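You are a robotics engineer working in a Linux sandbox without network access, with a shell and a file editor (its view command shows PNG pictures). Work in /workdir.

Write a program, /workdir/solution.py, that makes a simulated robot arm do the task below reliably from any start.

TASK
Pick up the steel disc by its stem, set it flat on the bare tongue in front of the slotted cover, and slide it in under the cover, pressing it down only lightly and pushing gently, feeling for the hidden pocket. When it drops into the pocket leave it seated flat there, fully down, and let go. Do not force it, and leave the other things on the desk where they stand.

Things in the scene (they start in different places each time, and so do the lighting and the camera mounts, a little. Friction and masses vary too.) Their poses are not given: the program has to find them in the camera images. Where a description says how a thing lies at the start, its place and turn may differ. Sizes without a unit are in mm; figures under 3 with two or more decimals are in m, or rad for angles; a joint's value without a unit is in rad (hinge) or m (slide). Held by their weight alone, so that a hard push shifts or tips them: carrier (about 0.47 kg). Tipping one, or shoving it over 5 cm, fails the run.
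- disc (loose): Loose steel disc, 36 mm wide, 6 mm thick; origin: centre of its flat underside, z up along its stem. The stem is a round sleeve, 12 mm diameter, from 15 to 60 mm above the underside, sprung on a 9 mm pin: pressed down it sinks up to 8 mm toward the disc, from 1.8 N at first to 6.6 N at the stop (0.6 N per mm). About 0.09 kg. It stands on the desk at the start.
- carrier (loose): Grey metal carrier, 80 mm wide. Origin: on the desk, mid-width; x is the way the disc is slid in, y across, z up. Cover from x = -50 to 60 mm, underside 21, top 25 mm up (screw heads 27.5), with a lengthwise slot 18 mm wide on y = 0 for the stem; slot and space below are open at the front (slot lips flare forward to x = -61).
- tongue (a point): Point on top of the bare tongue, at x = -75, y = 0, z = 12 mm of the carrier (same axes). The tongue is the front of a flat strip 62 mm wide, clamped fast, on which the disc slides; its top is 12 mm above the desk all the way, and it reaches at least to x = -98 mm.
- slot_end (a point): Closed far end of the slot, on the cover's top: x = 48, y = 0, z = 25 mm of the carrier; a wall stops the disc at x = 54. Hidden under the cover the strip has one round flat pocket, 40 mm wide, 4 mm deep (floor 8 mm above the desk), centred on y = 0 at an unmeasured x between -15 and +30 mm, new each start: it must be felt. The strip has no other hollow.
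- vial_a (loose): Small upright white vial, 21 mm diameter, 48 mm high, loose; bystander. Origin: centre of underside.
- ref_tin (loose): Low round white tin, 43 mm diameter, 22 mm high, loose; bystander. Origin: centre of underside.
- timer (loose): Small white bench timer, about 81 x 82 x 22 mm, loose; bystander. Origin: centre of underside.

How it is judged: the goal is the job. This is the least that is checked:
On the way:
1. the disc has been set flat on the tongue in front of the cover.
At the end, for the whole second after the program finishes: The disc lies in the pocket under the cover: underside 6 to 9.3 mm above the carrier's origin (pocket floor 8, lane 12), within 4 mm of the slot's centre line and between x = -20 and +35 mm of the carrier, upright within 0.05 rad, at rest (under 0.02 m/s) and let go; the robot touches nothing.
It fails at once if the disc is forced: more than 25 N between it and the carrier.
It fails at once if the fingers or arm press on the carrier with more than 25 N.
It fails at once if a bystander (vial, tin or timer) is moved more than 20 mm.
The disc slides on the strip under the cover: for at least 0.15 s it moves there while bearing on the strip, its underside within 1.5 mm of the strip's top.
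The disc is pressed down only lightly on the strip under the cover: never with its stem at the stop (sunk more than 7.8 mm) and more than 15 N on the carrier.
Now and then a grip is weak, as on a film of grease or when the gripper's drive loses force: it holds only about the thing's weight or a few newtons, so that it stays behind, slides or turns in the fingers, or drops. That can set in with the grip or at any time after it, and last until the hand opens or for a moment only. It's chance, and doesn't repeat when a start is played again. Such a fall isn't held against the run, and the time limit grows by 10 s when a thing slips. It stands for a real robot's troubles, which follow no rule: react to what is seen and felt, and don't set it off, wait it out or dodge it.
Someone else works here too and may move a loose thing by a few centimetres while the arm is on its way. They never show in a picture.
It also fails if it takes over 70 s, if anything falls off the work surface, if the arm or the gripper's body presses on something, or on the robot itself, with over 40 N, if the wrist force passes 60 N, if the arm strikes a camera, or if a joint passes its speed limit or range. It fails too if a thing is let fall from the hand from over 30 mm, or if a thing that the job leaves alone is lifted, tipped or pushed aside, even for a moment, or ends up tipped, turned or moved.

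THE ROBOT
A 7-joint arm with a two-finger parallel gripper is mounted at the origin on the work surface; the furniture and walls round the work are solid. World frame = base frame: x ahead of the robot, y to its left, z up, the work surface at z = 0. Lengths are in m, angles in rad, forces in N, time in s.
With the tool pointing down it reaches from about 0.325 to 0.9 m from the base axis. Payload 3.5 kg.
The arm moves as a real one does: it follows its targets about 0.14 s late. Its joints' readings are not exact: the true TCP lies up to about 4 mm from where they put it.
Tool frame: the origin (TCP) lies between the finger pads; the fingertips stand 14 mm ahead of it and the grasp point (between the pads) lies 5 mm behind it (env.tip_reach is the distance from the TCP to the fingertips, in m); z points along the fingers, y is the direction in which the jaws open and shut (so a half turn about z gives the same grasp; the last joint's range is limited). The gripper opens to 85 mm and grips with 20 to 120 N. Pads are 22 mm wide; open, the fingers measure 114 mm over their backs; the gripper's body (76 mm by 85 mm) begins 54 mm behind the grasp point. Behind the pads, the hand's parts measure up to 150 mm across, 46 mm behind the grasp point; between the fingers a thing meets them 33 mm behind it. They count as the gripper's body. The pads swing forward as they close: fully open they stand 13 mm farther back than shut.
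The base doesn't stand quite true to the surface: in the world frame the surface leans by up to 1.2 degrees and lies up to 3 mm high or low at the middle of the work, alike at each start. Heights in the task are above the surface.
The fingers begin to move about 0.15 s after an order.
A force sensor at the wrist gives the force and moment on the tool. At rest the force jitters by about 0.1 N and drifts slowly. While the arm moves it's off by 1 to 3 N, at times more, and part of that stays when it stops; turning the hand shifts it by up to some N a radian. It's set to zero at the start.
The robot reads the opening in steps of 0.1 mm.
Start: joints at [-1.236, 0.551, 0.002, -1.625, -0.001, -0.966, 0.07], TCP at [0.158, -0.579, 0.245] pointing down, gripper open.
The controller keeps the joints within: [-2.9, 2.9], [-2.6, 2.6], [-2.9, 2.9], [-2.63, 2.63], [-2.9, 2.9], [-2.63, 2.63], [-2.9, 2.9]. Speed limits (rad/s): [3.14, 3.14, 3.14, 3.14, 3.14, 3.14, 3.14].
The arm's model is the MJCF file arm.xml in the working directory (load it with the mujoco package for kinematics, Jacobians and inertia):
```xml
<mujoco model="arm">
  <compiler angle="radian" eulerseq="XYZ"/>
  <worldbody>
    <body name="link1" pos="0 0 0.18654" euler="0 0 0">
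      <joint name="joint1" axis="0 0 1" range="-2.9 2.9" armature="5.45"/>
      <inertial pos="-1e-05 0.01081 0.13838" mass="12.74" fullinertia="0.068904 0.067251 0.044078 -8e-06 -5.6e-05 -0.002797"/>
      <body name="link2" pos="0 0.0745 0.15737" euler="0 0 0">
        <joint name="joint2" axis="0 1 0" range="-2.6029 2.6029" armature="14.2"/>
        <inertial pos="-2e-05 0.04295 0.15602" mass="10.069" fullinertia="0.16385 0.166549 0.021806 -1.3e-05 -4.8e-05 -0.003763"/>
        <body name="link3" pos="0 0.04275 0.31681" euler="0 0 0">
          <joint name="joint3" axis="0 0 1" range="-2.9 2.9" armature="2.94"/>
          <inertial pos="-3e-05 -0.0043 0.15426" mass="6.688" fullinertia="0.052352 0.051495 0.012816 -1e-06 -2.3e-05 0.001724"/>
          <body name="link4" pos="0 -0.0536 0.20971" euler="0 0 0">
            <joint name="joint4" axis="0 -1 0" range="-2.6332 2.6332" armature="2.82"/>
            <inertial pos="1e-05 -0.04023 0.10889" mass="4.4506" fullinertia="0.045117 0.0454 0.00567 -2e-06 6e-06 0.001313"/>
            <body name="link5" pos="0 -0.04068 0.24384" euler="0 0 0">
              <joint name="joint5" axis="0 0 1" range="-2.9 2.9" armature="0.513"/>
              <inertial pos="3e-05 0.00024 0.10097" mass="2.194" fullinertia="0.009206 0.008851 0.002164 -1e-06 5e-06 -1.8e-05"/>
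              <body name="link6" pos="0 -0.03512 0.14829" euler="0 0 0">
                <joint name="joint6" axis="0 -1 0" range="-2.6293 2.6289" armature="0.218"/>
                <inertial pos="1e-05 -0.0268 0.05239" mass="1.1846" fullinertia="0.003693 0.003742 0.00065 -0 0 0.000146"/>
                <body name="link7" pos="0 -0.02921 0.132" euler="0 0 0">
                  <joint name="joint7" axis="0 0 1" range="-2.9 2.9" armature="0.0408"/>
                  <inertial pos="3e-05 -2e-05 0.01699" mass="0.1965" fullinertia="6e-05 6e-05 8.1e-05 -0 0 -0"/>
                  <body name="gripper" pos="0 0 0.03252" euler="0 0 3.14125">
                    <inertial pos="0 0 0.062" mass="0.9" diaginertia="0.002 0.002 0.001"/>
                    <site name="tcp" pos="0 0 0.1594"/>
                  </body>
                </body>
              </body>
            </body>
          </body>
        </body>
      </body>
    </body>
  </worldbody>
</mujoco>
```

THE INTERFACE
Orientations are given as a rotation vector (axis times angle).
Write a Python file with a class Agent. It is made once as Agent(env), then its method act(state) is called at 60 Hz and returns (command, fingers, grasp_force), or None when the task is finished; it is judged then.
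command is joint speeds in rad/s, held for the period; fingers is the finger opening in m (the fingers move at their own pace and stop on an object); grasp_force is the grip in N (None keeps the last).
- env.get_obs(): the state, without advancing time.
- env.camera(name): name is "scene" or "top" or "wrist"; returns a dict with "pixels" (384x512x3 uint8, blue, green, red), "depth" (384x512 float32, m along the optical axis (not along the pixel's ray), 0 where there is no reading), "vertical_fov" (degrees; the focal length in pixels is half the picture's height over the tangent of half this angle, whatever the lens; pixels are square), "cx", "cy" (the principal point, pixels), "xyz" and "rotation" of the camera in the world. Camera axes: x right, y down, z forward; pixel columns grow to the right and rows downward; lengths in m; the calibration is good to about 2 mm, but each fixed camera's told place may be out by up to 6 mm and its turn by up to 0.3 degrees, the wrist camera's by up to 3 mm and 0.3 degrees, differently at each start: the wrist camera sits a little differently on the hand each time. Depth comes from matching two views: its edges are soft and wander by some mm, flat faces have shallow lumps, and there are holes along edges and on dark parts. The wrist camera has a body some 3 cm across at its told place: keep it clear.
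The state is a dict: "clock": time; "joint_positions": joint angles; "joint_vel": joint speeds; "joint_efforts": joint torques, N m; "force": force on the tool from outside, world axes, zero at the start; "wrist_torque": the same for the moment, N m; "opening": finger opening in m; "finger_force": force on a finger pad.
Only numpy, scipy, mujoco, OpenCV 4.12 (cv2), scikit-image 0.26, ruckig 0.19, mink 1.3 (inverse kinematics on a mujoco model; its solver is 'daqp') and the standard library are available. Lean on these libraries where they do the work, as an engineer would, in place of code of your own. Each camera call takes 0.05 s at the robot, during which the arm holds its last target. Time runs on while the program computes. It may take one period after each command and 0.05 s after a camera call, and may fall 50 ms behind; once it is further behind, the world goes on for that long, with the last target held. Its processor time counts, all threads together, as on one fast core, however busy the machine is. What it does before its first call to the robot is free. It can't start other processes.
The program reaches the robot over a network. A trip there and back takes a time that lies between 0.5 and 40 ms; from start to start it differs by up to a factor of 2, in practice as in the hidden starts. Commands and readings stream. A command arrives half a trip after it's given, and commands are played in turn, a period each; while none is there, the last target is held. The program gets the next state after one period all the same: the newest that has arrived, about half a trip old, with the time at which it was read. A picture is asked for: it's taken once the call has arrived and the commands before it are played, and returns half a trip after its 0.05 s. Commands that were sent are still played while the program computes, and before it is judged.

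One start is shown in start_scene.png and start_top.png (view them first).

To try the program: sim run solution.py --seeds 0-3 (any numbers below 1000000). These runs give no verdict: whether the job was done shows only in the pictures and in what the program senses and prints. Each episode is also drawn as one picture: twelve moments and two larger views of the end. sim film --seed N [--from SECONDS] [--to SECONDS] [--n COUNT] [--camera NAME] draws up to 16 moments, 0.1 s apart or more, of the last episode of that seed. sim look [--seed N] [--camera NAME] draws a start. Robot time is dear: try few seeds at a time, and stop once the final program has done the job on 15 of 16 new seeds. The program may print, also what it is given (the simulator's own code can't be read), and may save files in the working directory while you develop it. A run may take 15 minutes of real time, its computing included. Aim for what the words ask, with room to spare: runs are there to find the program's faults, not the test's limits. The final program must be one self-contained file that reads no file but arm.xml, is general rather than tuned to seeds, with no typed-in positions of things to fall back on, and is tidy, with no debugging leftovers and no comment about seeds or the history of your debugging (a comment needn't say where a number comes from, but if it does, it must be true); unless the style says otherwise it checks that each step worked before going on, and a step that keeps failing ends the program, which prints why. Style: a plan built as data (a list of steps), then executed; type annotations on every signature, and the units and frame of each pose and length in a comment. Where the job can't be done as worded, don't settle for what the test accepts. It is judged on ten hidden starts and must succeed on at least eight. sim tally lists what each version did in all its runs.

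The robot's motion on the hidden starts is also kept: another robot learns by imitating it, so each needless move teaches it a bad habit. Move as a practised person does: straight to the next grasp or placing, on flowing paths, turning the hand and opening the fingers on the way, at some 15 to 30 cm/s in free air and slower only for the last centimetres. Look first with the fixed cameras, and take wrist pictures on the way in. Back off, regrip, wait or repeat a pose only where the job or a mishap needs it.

View /workdir/start_scene.png

View /workdir/start_top.png

```bash
cd /workdir; ls -la; cat arm.xml | head -5; sim --help; sim run --help; sim film --help; sim look --help; nproc; python -V
```

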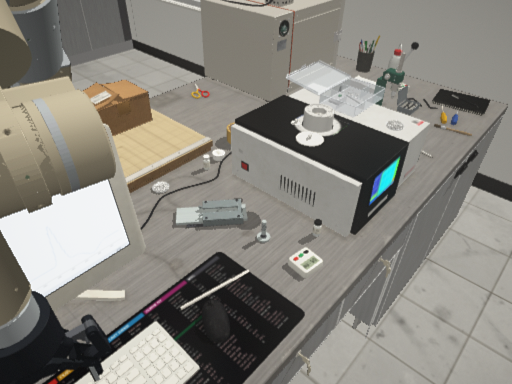

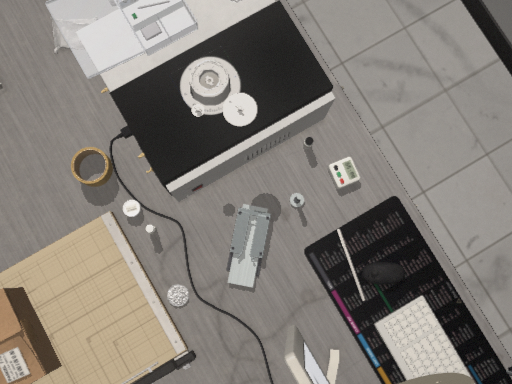

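```text
total 608
drwxr-xr-x  3 agent agent   4096 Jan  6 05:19 .
drwxr-xr-x 23 root  root    4096 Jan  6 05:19 ..
-rw-r--r--  1 agent agent   2423 Jan  1  1970 arm.xml
drwxr-xr-x  2 agent agent   4096 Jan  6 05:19 pics
-rw-r--r--  1 agent agent 284340 Jan  1  1970 start_scene.png
-rw-r--r--  1 agent agent 316700 Jan  1  1970 start_top.png
<mujoco model="arm">
  <compiler angle="radian" eulerseq="XYZ"/>
  <worldbody>
    <body name="link1" pos="0 0 0.18654" euler="0 0 0">
      <joint name="joint1" axis="0 0 1" range="-2.9 2.9" armature="5.45"/>
usage: sim [-h] {run,look,film,tally} ...

positional arguments:
  {run,look,film,tally}

options:
  -h, --help            show this help message and exit
usage: sim run [-h] [--seeds SEEDS] [--film] program

positional arguments:
  program

options:
  -h, --help     show this help message and exit
  --seeds SEEDS
  --film
usage: sim film [-h] [--seed SEED] [--from START] [--to STOP] [--n N]
                [--camera CAMERA]

options:
  -h, --help       show this help message and exit
  --seed SEED
  --from START
  --to STOP
  --n N
  --camera CAMERA
usage: sim look [-h] [--seed SEED] [--camera CAMERA]

options:
  -h, --help       show this help message and exit
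  --seed SEED
  --camera CAMERA
4
Python 3.13.15
```

```bash
cd /workdir; mkdir -p dev; cat > dev/grab.py <<'E'
import numpy as np, pickle, time, os
class Agent:
    def __init__(s, env):
        s.env=env
        print([a for a in dir(env) if not a.startswith('_')], env.tip_reach)
        d={n:env.camera(n) for n in ('top','scene','wrist')}
        d['obs']=env.get_obs()
        print(d['obs'])
        for n in ('top','scene','wrist'): print(n,{k:v for k,v in d[n].items() if k not in('pixels','depth')})
        pickle.dump(d,open('/workdir/dev/g_%d.pkl'%(time.time()*1000),'wb'))
    def act(s,st): return None
E
time sim run dev/grab.py --seeds 0-7; ls dev pics
```

```text
seed 0: ran (1.51 s)
  peaks (forces smoothed over 0.04 s; joint_speed as a share of its limit): {'wrist_N': 0.17, 'joint_speed': 0.0}
  printed:
    ['MotionError', 'camera', 'get_obs', 'tip_reach'] 0.014
    {'clock': 0.2, 'joint_positions': array([-1.23608758e+00,  5.51417448e-01,  3.34312825e-03, -1.62992367e+00,
            5.45232013e-05, -9.65410823e-01,  7.02975553e-02]), 'joint_vel': array([ 8.24711162e-05,  7.29782077e-04,  2.97606138e-04,  2.15905343e-04,
            3.17282981e-04,  1.69146283e-03, -9.45506420e-05]), 'joint_efforts': array([-3.95286250e-01, -7.08310909e+01, -6.00519124e+00,  1.67802467e+01,
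           -1.20258410e+00, -1.21581970e-01, -2.81483361e-04]), 'force': array([-0.3851907 , -0.02763845, -0.26916832]), 'wrist_torque': array([ 0.0075435 ,  0.00668991, -0.00829448]), 'finger_force': 0.0, 'opening': 0.085375}
    top {'vertical_fov': 38.13592063987154, 'cx': 251.7291709591374, 'cy': 194.34911743783542, 'xyz': array([ 0.40845691, -0.01130262,  1.35113716]), 'rotation': array([-2.1607353 ,  2.15362076, -0.15612152])}
    scene {'vertical_fov': 52.552589740980864, 'cx': 252.4592201507281, 'cy': 194.29502308851937, 'xyz': array([ 0.32439398, -0.88035598,  0.71501505]), 'rotation': array([-2.21098946,  0.31870029, -0.14290347])}
    wrist {'vertical_fov': 65.72816866499589, 'cx': 256.2534795936328, 'cy': 191.7327114534403, 'xyz': array([ 0.16799912, -0.65895217,  0.37182944]), 'rotation': array([ 0.40934807, -3.03013859, -0.50886733])}
seed 1: ran (1.5 s)
  peaks (forces smoothed over 0.04 s; joint_speed as a share of its limit): {'wrist_N': 0.17, 'joint_speed': 0.0}
  printed:
    ['MotionError', 'camera', 'get_obs', 'tip_reach'] 0.014
    {'clock': 0.1917, 'joint_positions': array([-1.23607964e+00,  5.51398672e-01,  3.35638241e-03, -1.62992440e+00,
            7.40406067e-05, -9.65420645e-01,  7.02901851e-02]), 'joint_vel': array([-0.00130754, -0.00011084, -0.00108501, -0.00041009, -0.00039167,
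            0.00025423,  0.00039216]), 'joint_efforts': array([-4.03512569e-01, -7.08250546e+01, -6.00333709e+00,  1.67836810e+01,
           -1.21090152e+00, -1.35175014e-01,  9.70554038e-03]), 'force': array([ 0.03368782,  0.06293141, -0.14026749]), 'wrist_torque': array([ 0.00620879, -0.00434749,  0.00369451]), 'finger_force': 0.0, 'opening': 0.085375}
    top {'vertical_fov': 38.13592063987154, 'cx': 251.7291709591374, 'cy': 194.34911743783542, 'xyz': array([ 0.4082951 , -0.02203336,  1.34674763]), 'rotation': array([-2.15171089,  2.19216374, -0.13464953])}
    scene {'vertical_fov': 52.552589740980864, 'cx': 252.4592201507281, 'cy': 194.29502308851937, 'xyz': array([ 0.3405274 , -0.86194672,  0.7177433 ]), 'rotation': array([-2.21416371,  0.31032036, -0.17208739])}
    wrist {'vertical_fov': 65.72816866499589, 'cx': 256.2534795936328, 'cy': 191.7327114534403, 'xyz': array([ 0.16799857, -0.65895263,  0.37183377]), 'rotation': array([ 0.40934807, -3.03013859, -0.50886733])}
seed 2: ran (1.53 s)
  peaks (forces smoothed over 0.04 s; joint_speed as a share of its limit): {'wrist_N': 0.17, 'joint_speed': 0.0}
  printed:
    ['MotionError', 'camera', 'get_obs', 'tip_reach'] 0.014
    {'clock': 0.225, 'joint_positions': array([-1.23606887e+00,  5.51404452e-01,  3.35053210e-03, -1.62993053e+00,
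            7.91172548e-05, -9.65413378e-01,  7.03028861e-02]), 'joint_vel': array([ 1.21277914e-03, -5.17194549e-04,  4.36076473e-04, -6.77452307e-05,
            8.12081376e-04, -7.77956782e-05, -1.38808000e-05]), 'joint_efforts': array([-3.99835320e-01, -7.08587663e+01, -5.99304470e+00,  1.67884668e+01,
           -1.20843787e+00, -1.25298330e-01,  2.43467631e-03]), 'force': array([-0.1954918 ,  0.04471171, -0.14334658]), 'wrist_torque': array([ 0.00043232, -0.0011858 ,  0.00713978]), 'finger_force': 0.0, 'opening': 0.085375}
    top {'vertical_fov': 38.13592063987154, 'cx': 251.7291709591374, 'cy': 194.34911743783542, 'xyz': array([ 0.39416475, -0.02929728,  1.37548898]), 'rotation': array([-2.12440828,  2.18714586, -0.14529308])}
    scene {'vertical_fov': 52.552589740980864, 'cx': 252.4592201507281, 'cy': 194.29502308851937, 'xyz': array([ 0.31960948, -0.88057849,  0.7235436 ]), 'rotation': array([-2.22528339,  0.29304736, -0.17069369])}
    wrist {'vertical_fov': 65.72816866499589, 'cx': 256.2534795936328, 'cy': 191.7327114534403, 'xyz': array([ 0.16792582, -0.65896218,  0.37184679]), 'rotation': array([ 0.40920375, -3.03013831, -0.50885897])}
seed 3: ran (1.52 s)
  peaks (forces smoothed over 0.04 s; joint_speed as a share of its limit): {'wrist_N': 0.17, 'joint_speed': 0.0}
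  printed:
    ['MotionError', 'camera', 'get_obs', 'tip_reach'] 0.014
    {'clock': 0.2083, 'joint_positions': array([-1.23609439e+00,  5.51410799e-01,  3.35205148e-03, -1.62993178e+00,
            7.79683624e-05, -9.65407869e-01,  7.02938967e-02]), 'joint_vel': array([ 1.07382137e-03, -2.19252206e-04,  7.21584785e-05, -2.70395738e-04,
            3.03862195e-04,  1.07921098e-04,  1.70564027e-04]), 'joint_efforts': array([-4.05804134e-01, -7.08358823e+01, -6.00060527e+00,  1.67792408e+01,
           -1.20701082e+00, -1.30162365e-01, -1.49591622e-03]), 'force': array([-0.26637506,  0.00800577,  0.2057272 ]), 'wrist_torque': array([ 0.00107712,  0.0047711 , -0.00581167]), 'finger_force': 0.0, 'opening': 0.085375}
    top {'vertical_fov': 38.13592063987154, 'cx': 251.7291709591374, 'cy': 194.34911743783542, 'xyz': array([ 0.40948453, -0.02976841,  1.37062341]), 'rotation': array([-2.15070894,  2.17705761, -0.13256734])}
    scene {'vertical_fov': 52.552589740980864, 'cx': 252.4592201507281, 'cy': 194.29502308851937, 'xyz': array([ 0.32910272, -0.86886365,  0.72783477]), 'rotation': array([-2.22025038,  0.25413091, -0.17572467])}
    wrist {'vertical_fov': 65.72816866499589, 'cx': 256.2534795936328, 'cy': 191.7327114534403, 'xyz': array([ 0.16797554, -0.65895518,  0.37183436]), 'rotation': array([ 0.40930244, -3.03013862, -0.50886294])}
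seed 4: ran (1.52 s)
  peaks (forces smoothed over 0.04 s; joint_speed as a share of its limit): {'wrist_N': 0.17, 'joint_speed': 0.0}
  printed:
    ['MotionError', 'camera', 'get_obs', 'tip_reach'] 0.014
    {'clock': 0.2083, 'joint_positions': array([-1.23609124e+00,  5.51424772e-01,  3.34169365e-03, -1.62992788e+00,
            7.28352586e-05, -9.65412826e-01,  7.02978161e-02]), 'joint_vel': array([ 0.00150535, -0.00026853,  0.00040645, -0.00024124,  0.00089582,
           -0.00101119,  0.00031651]), 'joint_efforts': array([-3.95357702e-01, -7.08368824e+01, -5.98888205e+00,  1.67925000e+01,
           -1.19751564e+00, -1.25963800e-01, -7.19944142e-04]), 'force': array([0.25870493, 0.26476851, 0.10358948]), 'wrist_torque': array([ 0.0055052 , -0.00444354, -0.00017175]), 'finger_force': 0.0, 'opening': 0.085375}
    top {'vertical_fov': 38.13592063987154, 'cx': 251.7291709591374, 'cy': 194.34911743783542, 'xyz': array([ 0.41053235, -0.02385721,  1.34339265]), 'rotation': array([-2.12340951,  2.19246941, -0.16387395])}
    scene {'vertical_fov': 52.552589740980864, 'cx': 252.4592201507281, 'cy': 194.29502308851937, 'xyz': array([ 0.33543079, -0.85795027,  0.73929389]), 'rotation': array([-2.24711139,  0.30130581, -0.16700909])}
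    wrist {'vertical_fov': 65.72816866499589, 'cx': 256.2534795936328, 'cy': 191.7327114534403, 'xyz': array([ 0.1679561 , -0.65896309,  0.371838  ]), 'rotation': array([ 0.40925229, -3.03013863, -0.50885961])}
seed 5: ran (1.52 s)
  peaks (forces smoothed over 0.04 s; joint_speed as a share of its limit): {'wrist_N': 0.17, 'joint_speed': 0.0}
  printed:
    ['MotionError', 'camera', 'get_obs', 'tip_reach'] 0.014
    {'clock': 0.2167, 'joint_positions': array([-1.23608967e+00,  5.51410004e-01,  3.34816182e-03, -1.62992432e+00,
            5.36928507e-05, -9.65431338e-01,  7.03114664e-02]), 'joint_vel': array([ 0.00102917,  0.00086435,  0.00091774, -0.00046426,  0.00097201,
            0.00040686,  0.00016643]), 'joint_efforts': array([-3.95087354e-01, -7.08467011e+01, -5.99860396e+00,  1.67846897e+01,
           -1.21023781e+00, -1.39197469e-01,  1.03286220e-03]), 'force': array([ 0.03984213, -0.56329025, -0.07579513]), 'wrist_torque': array([-0.00700032, -0.01018522, -0.00880757]), 'finger_force': 0.0, 'opening': 0.085375}
    top {'vertical_fov': 38.13592063987154, 'cx': 251.7291709591374, 'cy': 194.34911743783542, 'xyz': array([ 0.38453494, -0.02340279,  1.37303781]), 'rotation': array([-2.13264226,  2.17383852, -0.16537711])}
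    scene {'vertical_fov': 52.552589740980864, 'cx': 252.4592201507281, 'cy': 194.29502308851937, 'xyz': array([ 0.33128012, -0.85268543,  0.71612798]), 'rotation': array([-2.1969241 ,  0.33384016, -0.17210542])}
    wrist {'vertical_fov': 65.72816866499589, 'cx': 256.2534795936328, 'cy': 191.7327114534403, 'xyz': array([ 0.16794819, -0.6589577 ,  0.37184262]), 'rotation': array([ 0.40925229, -3.03013863, -0.50885961])}
seed 6: ran (1.52 s)
  peaks (forces smoothed over 0.04 s; joint_speed as a share of its limit): {'wrist_N': 0.17, 'joint_speed': 0.0}
  printed:
    ['MotionError', 'camera', 'get_obs', 'tip_reach'] 0.014
    {'clock': 0.2167, 'joint_positions': array([-1.23606355e+00,  5.51409840e-01,  3.35433581e-03, -1.62992354e+00,
            6.93773528e-05, -9.65424959e-01,  7.02933521e-02]), 'joint_vel': array([ 9.53983216e-04,  5.75053906e-04,  1.34875779e-03, -4.36833042e-05,
            1.49002470e-03,  9.04805160e-04,  7.16366814e-04]), 'joint_efforts': array([-3.96760430e-01, -7.08422745e+01, -5.99767302e+00,  1.67697334e+01,
           -1.20964421e+00, -1.28757478e-01,  5.90874364e-03]), 'force': array([ 0.01133442, -0.10740656,  0.41281165]), 'wrist_torque': array([0.00637248, 0.00874791, 0.00632253]), 'finger_force': 0.0, 'opening': 0.085375}
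    top {'vertical_fov': 38.13592063987154, 'cx': 251.7291709591374, 'cy': 194.34911743783542, 'xyz': array([ 0.39230052, -0.04211706,  1.37421388]), 'rotation': array([-2.18444265,  2.13216737, -0.14356838])}
    scene {'vertical_fov': 52.552589740980864, 'cx': 252.4592201507281, 'cy': 194.29502308851937, 'xyz': array([ 0.34176631, -0.85225397,  0.74035615]), 'rotation': array([-2.22385606,  0.31850159, -0.15518945])}
    wrist {'vertical_fov': 65.72816866499589, 'cx': 256.2534795936328, 'cy': 191.7327114534403, 'xyz': array([ 0.16795392, -0.65896114,  0.37183711]), 'rotation': array([ 0.40925229, -3.03013863, -0.50885961])}
seed 7: ran (1.52 s)
  peaks (forces smoothed over 0.04 s; joint_speed as a share of its limit): {'wrist_N': 0.17, 'joint_speed': 0.0}
  printed:
    ['MotionError', 'camera', 'get_obs', 'tip_reach'] 0.014
    {'clock': 0.2083, 'joint_positions': array([-1.23607951e+00,  5.51405960e-01,  3.33713361e-03, -1.62992707e+00,
            7.01160321e-05, -9.65419702e-01,  7.02929621e-02]), 'joint_vel': array([ 1.26236255e-03,  2.65627576e-04, -4.69678455e-05,  1.57873160e-04,
            2.25737065e-04,  8.40428145e-05,  3.57677516e-04]), 'joint_efforts': array([-3.99375049e-01, -7.08258660e+01, -5.98530256e+00,  1.67785660e+01,
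           -1.20276325e+00, -1.34234158e-01,  1.01409645e-03]), 'force': array([-0.10767341, -0.04139285, -0.00444593]), 'wrist_torque': array([ 0.0010919 ,  0.00783407, -0.00026522]), 'finger_force': 0.0, 'opening': 0.085375}
    top {'vertical_fov': 38.13592063987154, 'cx': 251.7291709591374, 'cy': 194.34911743783542, 'xyz': array([ 0.40966129, -0.01313769,  1.34340693]), 'rotation': array([-2.16240817,  2.19320568, -0.16555789])}
    scene {'vertical_fov': 52.552589740980864, 'cx': 252.4592201507281, 'cy': 194.29502308851937, 'xyz': array([ 0.31050791, -0.8737163 ,  0.71171431]), 'rotation': array([-2.19031171,  0.34768605, -0.17936154])}
    wrist {'vertical_fov': 65.72816866499589, 'cx': 256.2534795936328, 'cy': 191.7327114534403, 'xyz': array([ 0.16795597, -0.65896327,  0.37183937]), 'rotation': array([ 0.40925229, -3.03013863, -0.50885961])}
8 run
dev:
g_1799212914828.pkl
g_1799212914862.pkl
g_1799212914887.pkl
g_1799212914976.pkl
g_1799212918836.pkl
g_1799212918900.pkl
g_1799212918951.pkl
g_1799212919016.pkl
grab.py

pics:

real	0m9.065s
user	0m0.024s
sys	0m0.000s
```

```bash
cd /workdir; cat > dev/v.py <<'E'
import pickle,glob,cv2,numpy as np
from scipy.spatial.transform import Rotation as R
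def cloud(c):
    h,w=c['depth'].shape; f=h/2/np.tan(np.radians(c['vertical_fov'])/2)
    u,v=np.meshgrid(np.arange(w),np.arange(h)); d=c['depth']
    P=np.stack([(u-c['cx'])/f*d,(v-c['cy'])/f*d,d],-1)
    return P@R.from_rotvec(c['rotation']).as_matrix().T+c['xyz']
if __name__=='__main__':
    D=[pickle.load(open(f,'rb')) for f in sorted(glob.glob('dev/g_*.pkl'))]
    for n in('top','scene'):
        im=[d[n]['pixels'] for d in D]
        cv2.imwrite(f'dev/{n}.png',np.vstack([np.hstack(im[i:i+3]) for i in(0,3)]+[np.hstack(im[6:8]+[D[0]['wrist']['pixels']])]))
    o=[]
    for d in D[:2]:
        P=cloud(d['top']); z=P[...,2]
        h=cv2.applyColorMap(np.clip((z+.015)/.08*255,0,255).astype('u1'),cv2.COLORMAP_TURBO);h[d['top']['depth']==0]=0
        o.append(cv2.resize(np.hstack([d['top']['pixels'][100:350,120:400],h[100:350,120:400]]),None,fx=3,fy=3,interpolation=cv2.INTER_NEAREST))
    cv2.imwrite('dev/h.png',np.vstack(o))
E
python dev/v.py
```

View /workdir/dev/top.png

View /workdir/dev/scene.png

View /workdir/dev/h.png

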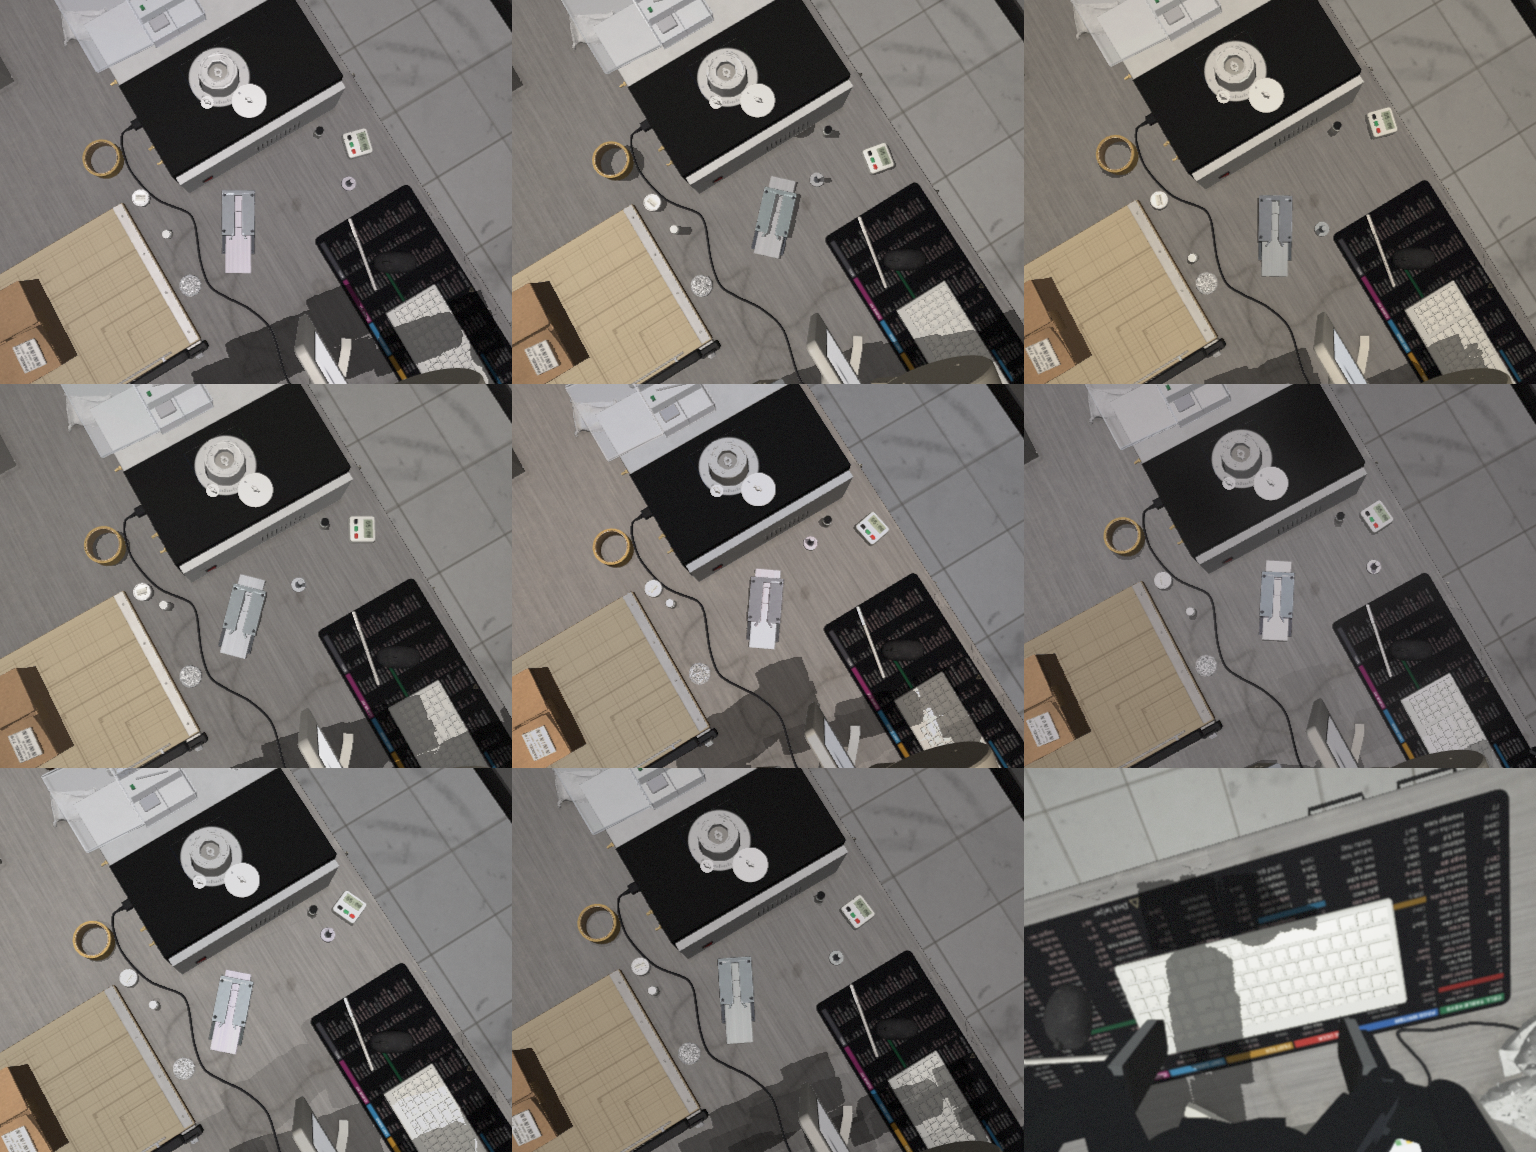

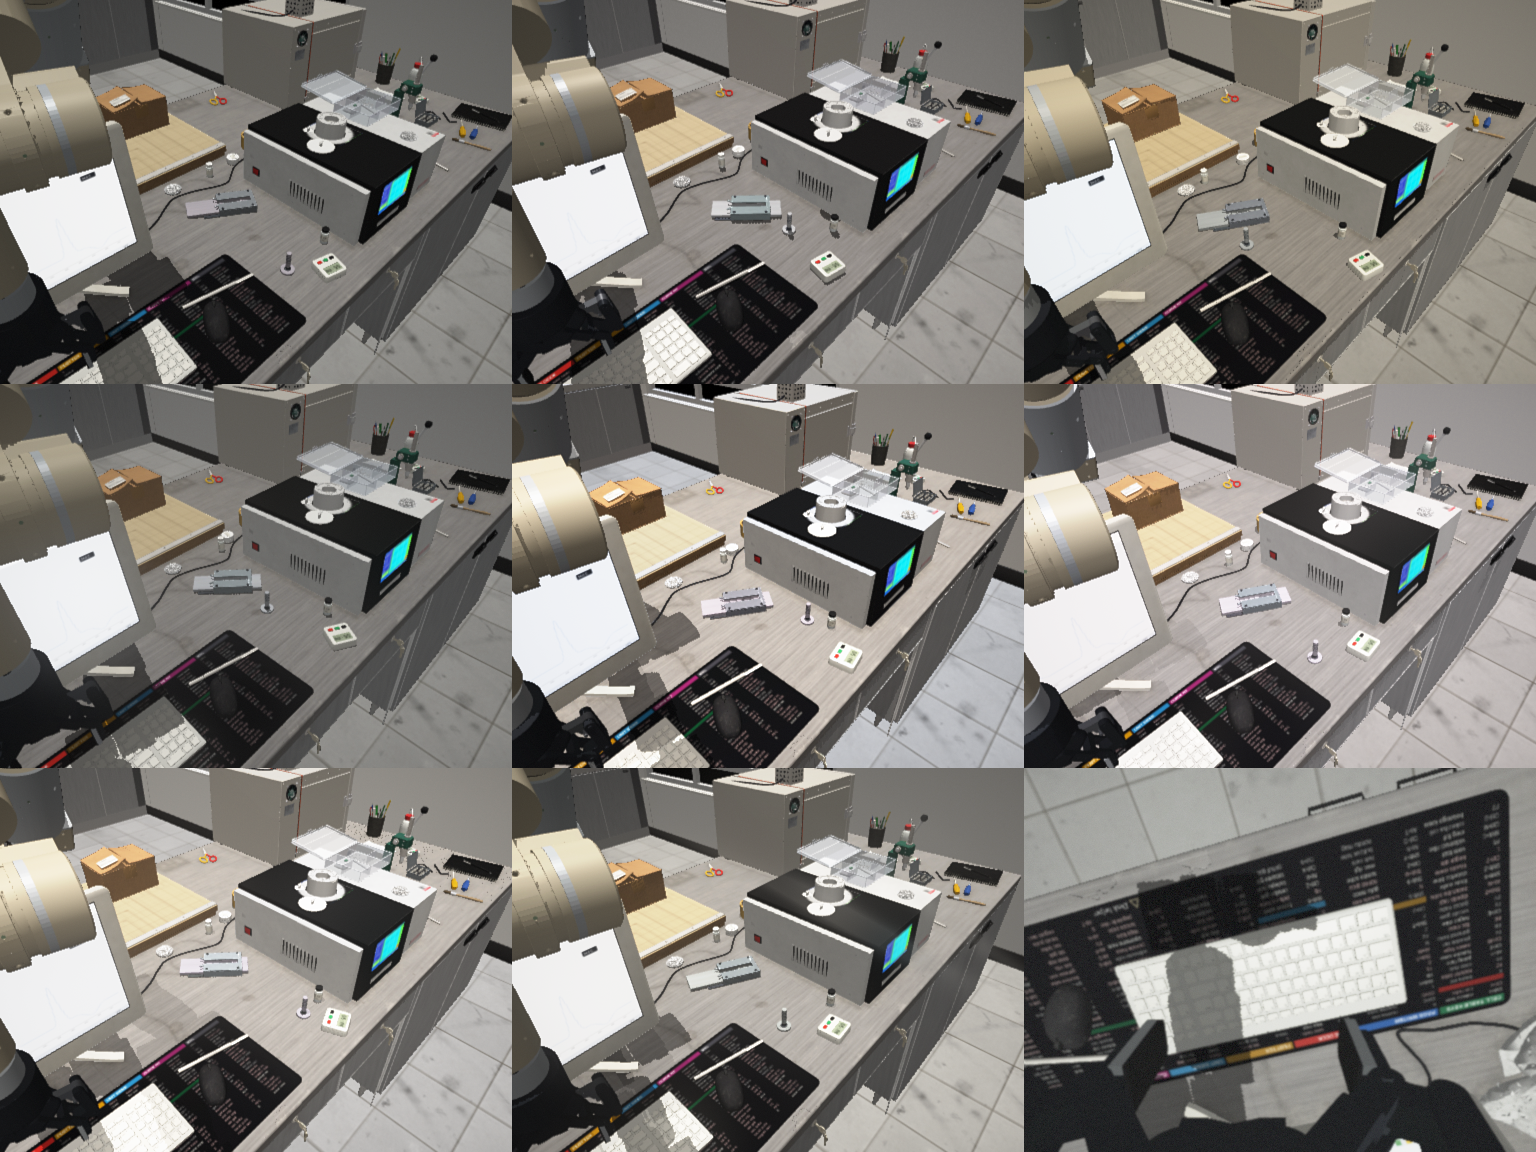

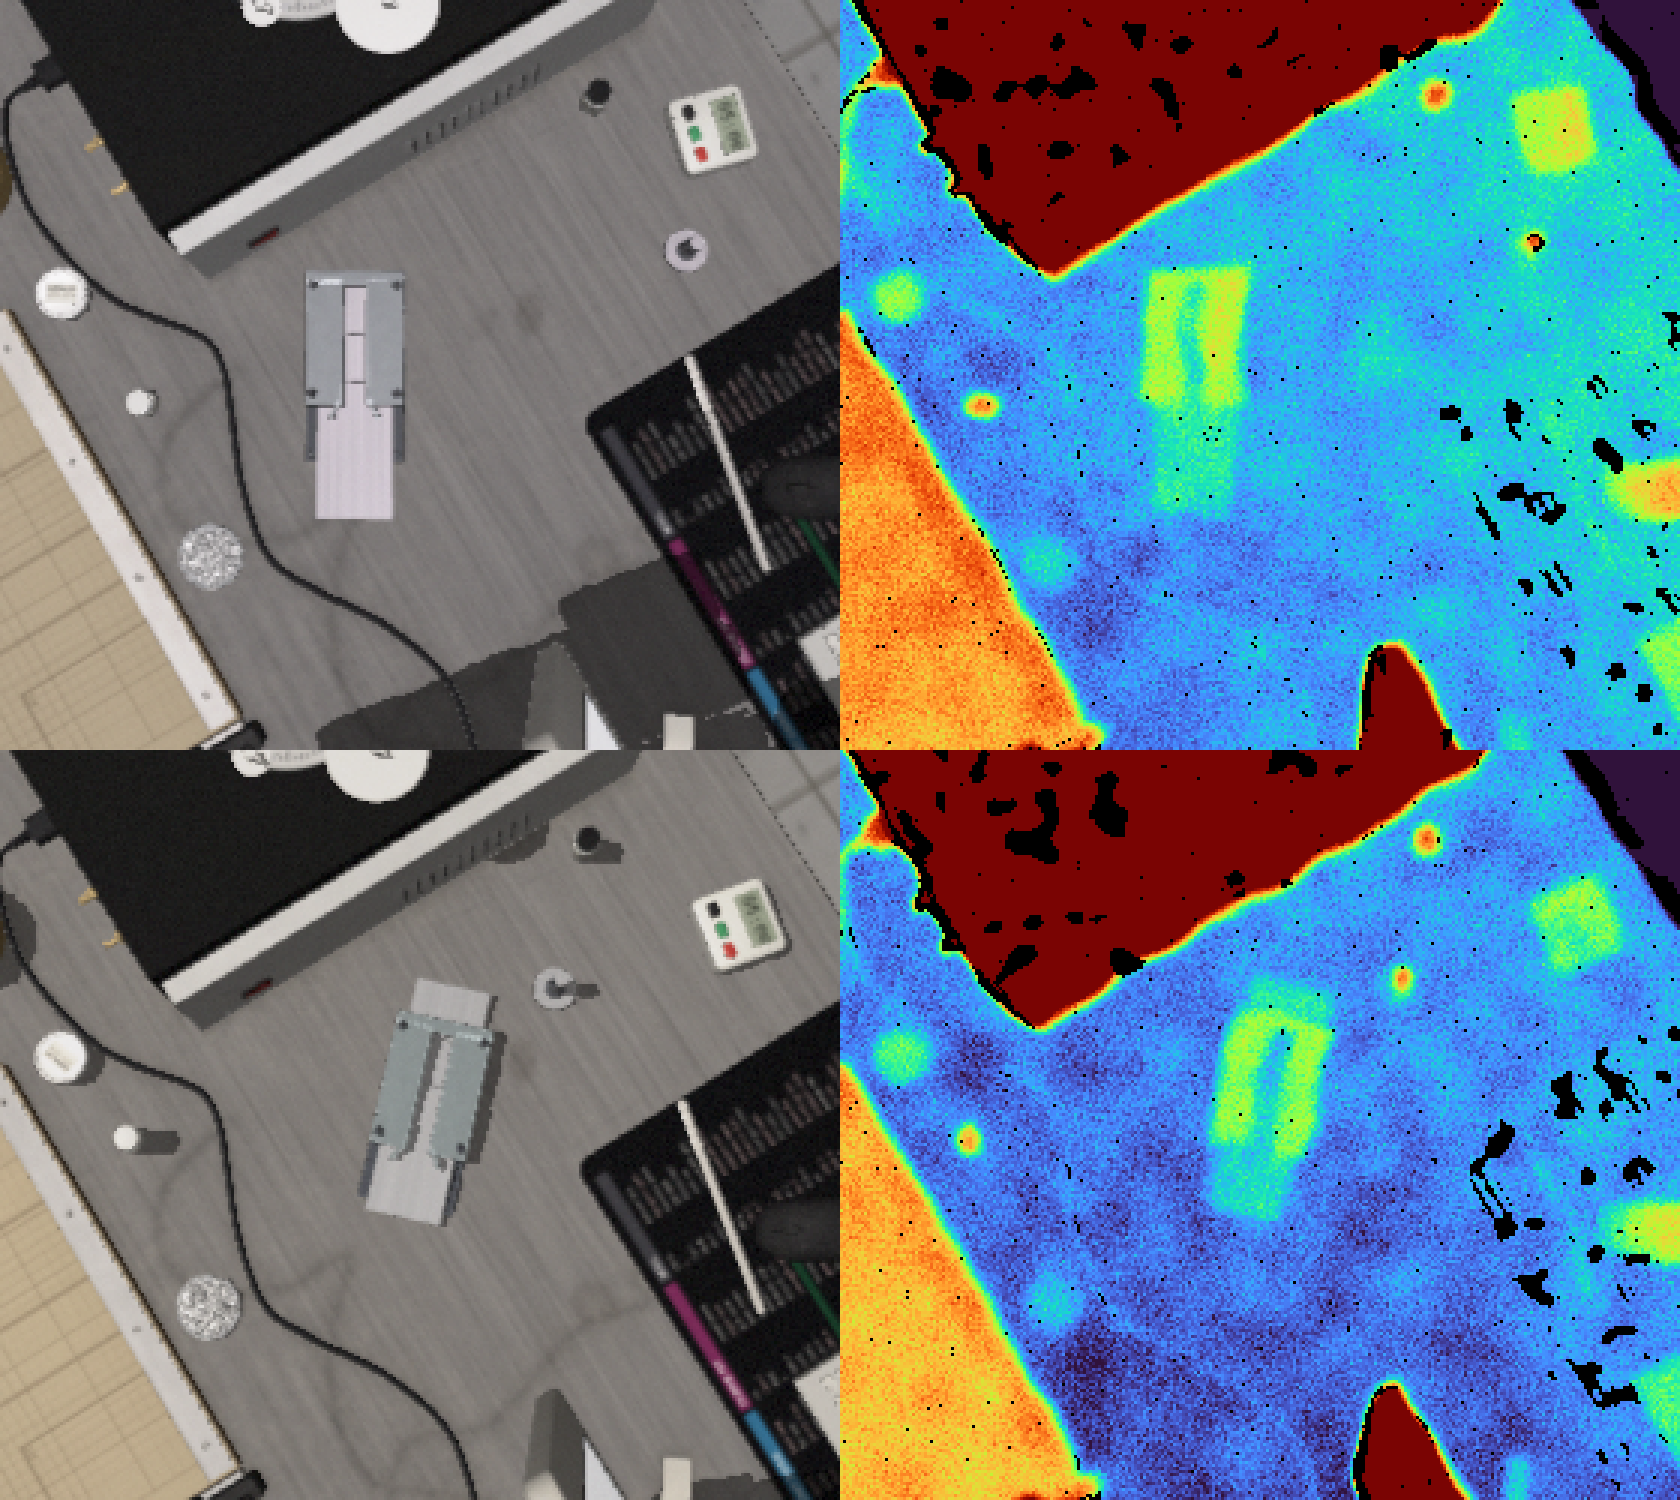

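```bash
cd /workdir; cat > dev/m.py <<'E'
from v import *
import mujoco
D=[pickle.load(open(f,'rb')) for f in sorted(glob.glob('dev/g_*.pkl'))]
import matplotlib
E
cat > dev/m.py <<'E'
from v import *
import mujoco
D=[pickle.load(open(f,'rb')) for f in sorted(glob.glob('dev/g_*.pkl'))]
o=[]
for n in('top','scene'):
    d=D[1]; P=cloud(d[n])[d[n]['depth']>0]; C=d[n]['pixels'][d[n]['depth']>0]
    k=np.argsort(P[:,2]);P=P[k];C=C[k]
    r=((0.9-P[:,0])/.004).astype(int);c=((0.4-P[:,1])/.004).astype(int);m=(r>=0)&(r<225)&(c>=0)&(c<250)
    H=np.zeros((225,250));H[r[m],c[m]]=P[m,2]; I=np.zeros((225,250,3),'u1');I[r[m],c[m]]=C[m]
    h=cv2.applyColorMap(np.clip(H/.4*255,0,255).astype('u1'),cv2.COLORMAP_TURBO)
    for im in(h,I): im[::25]=255; im[:,::25]=255
    o.append(np.hstack([I,h]))
    print(n,H[50:65,90:110].round(3).max(), H[20:70,60:160].max(),H[140:200,100:160].max())
cv2.imwrite('dev/h.png',cv2.resize(np.vstack(o),None,fx=3,fy=3,interpolation=0))
m=mujoco.MjModel.from_xml_path('arm.xml');dd=mujoco.MjData(m)
for d in D[:3]:
    dd.qpos[:]=d['obs']['joint_positions'];mujoco.mj_kinematics(m,dd);Rt=dd.site_xmat[0].reshape(3,3);p=dd.site_xpos[0]
    print(p,Rt.round(3));print(Rt.T@(d['wrist']['xyz']-p),(Rt.T@R.from_rotvec(d['wrist']['rotation']).as_matrix()).round(4))
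print(cloud(D[1]['top'])[150,200],cloud(D[1]['top'])[120,280])
E
python dev/m.py
```

View /workdir/dev/h.png

```text
top 0.201 0.2460950532955255 0.8481879140575168
scene 0.196 0.24164274337178054 0.5873359015246173
[ 0.15847369 -0.57579591  0.2433818 ] [[ 0.264 -0.964  0.   ]
 [-0.964 -0.264  0.005]
 [-0.005 -0.001 -1.   ]]
[ 0.08203425  0.01263504 -0.12890518] [[ 6.000e-04 -9.470e-01 -3.214e-01]
 [ 1.000e+00  8.000e-04 -7.000e-04]
 [ 9.000e-04 -3.214e-01  9.470e-01]]
[ 0.15848763 -0.57579138  0.24338606] [[ 0.264 -0.964  0.   ]
 [-0.964 -0.264  0.005]
 [-0.005 -0.001 -1.   ]]
[ 0.08202857  0.01270064 -0.12891326] [[ 5.000e-04 -9.470e-01 -3.214e-01]
 [ 1.000e+00  8.000e-04 -7.000e-04]
 [ 9.000e-04 -3.214e-01  9.470e-01]]
[ 0.15848409 -0.57579487  0.24339126] [[ 0.264 -0.964  0.   ]
 [-0.964 -0.264  0.005]
 [-0.005 -0.001 -1.   ]]
[ 0.08203675  0.01262455 -0.12889457] [[ 6.000e-04 -9.470e-01 -3.214e-01]
 [ 1.000e+00  8.000e-04 -7.000e-04]
 [ 1.000e-03 -3.214e-01  9.470e-01]]
[0.65060543 0.07321866 0.18683378] [ 0.71508828 -0.10413705  0.17802633]
```

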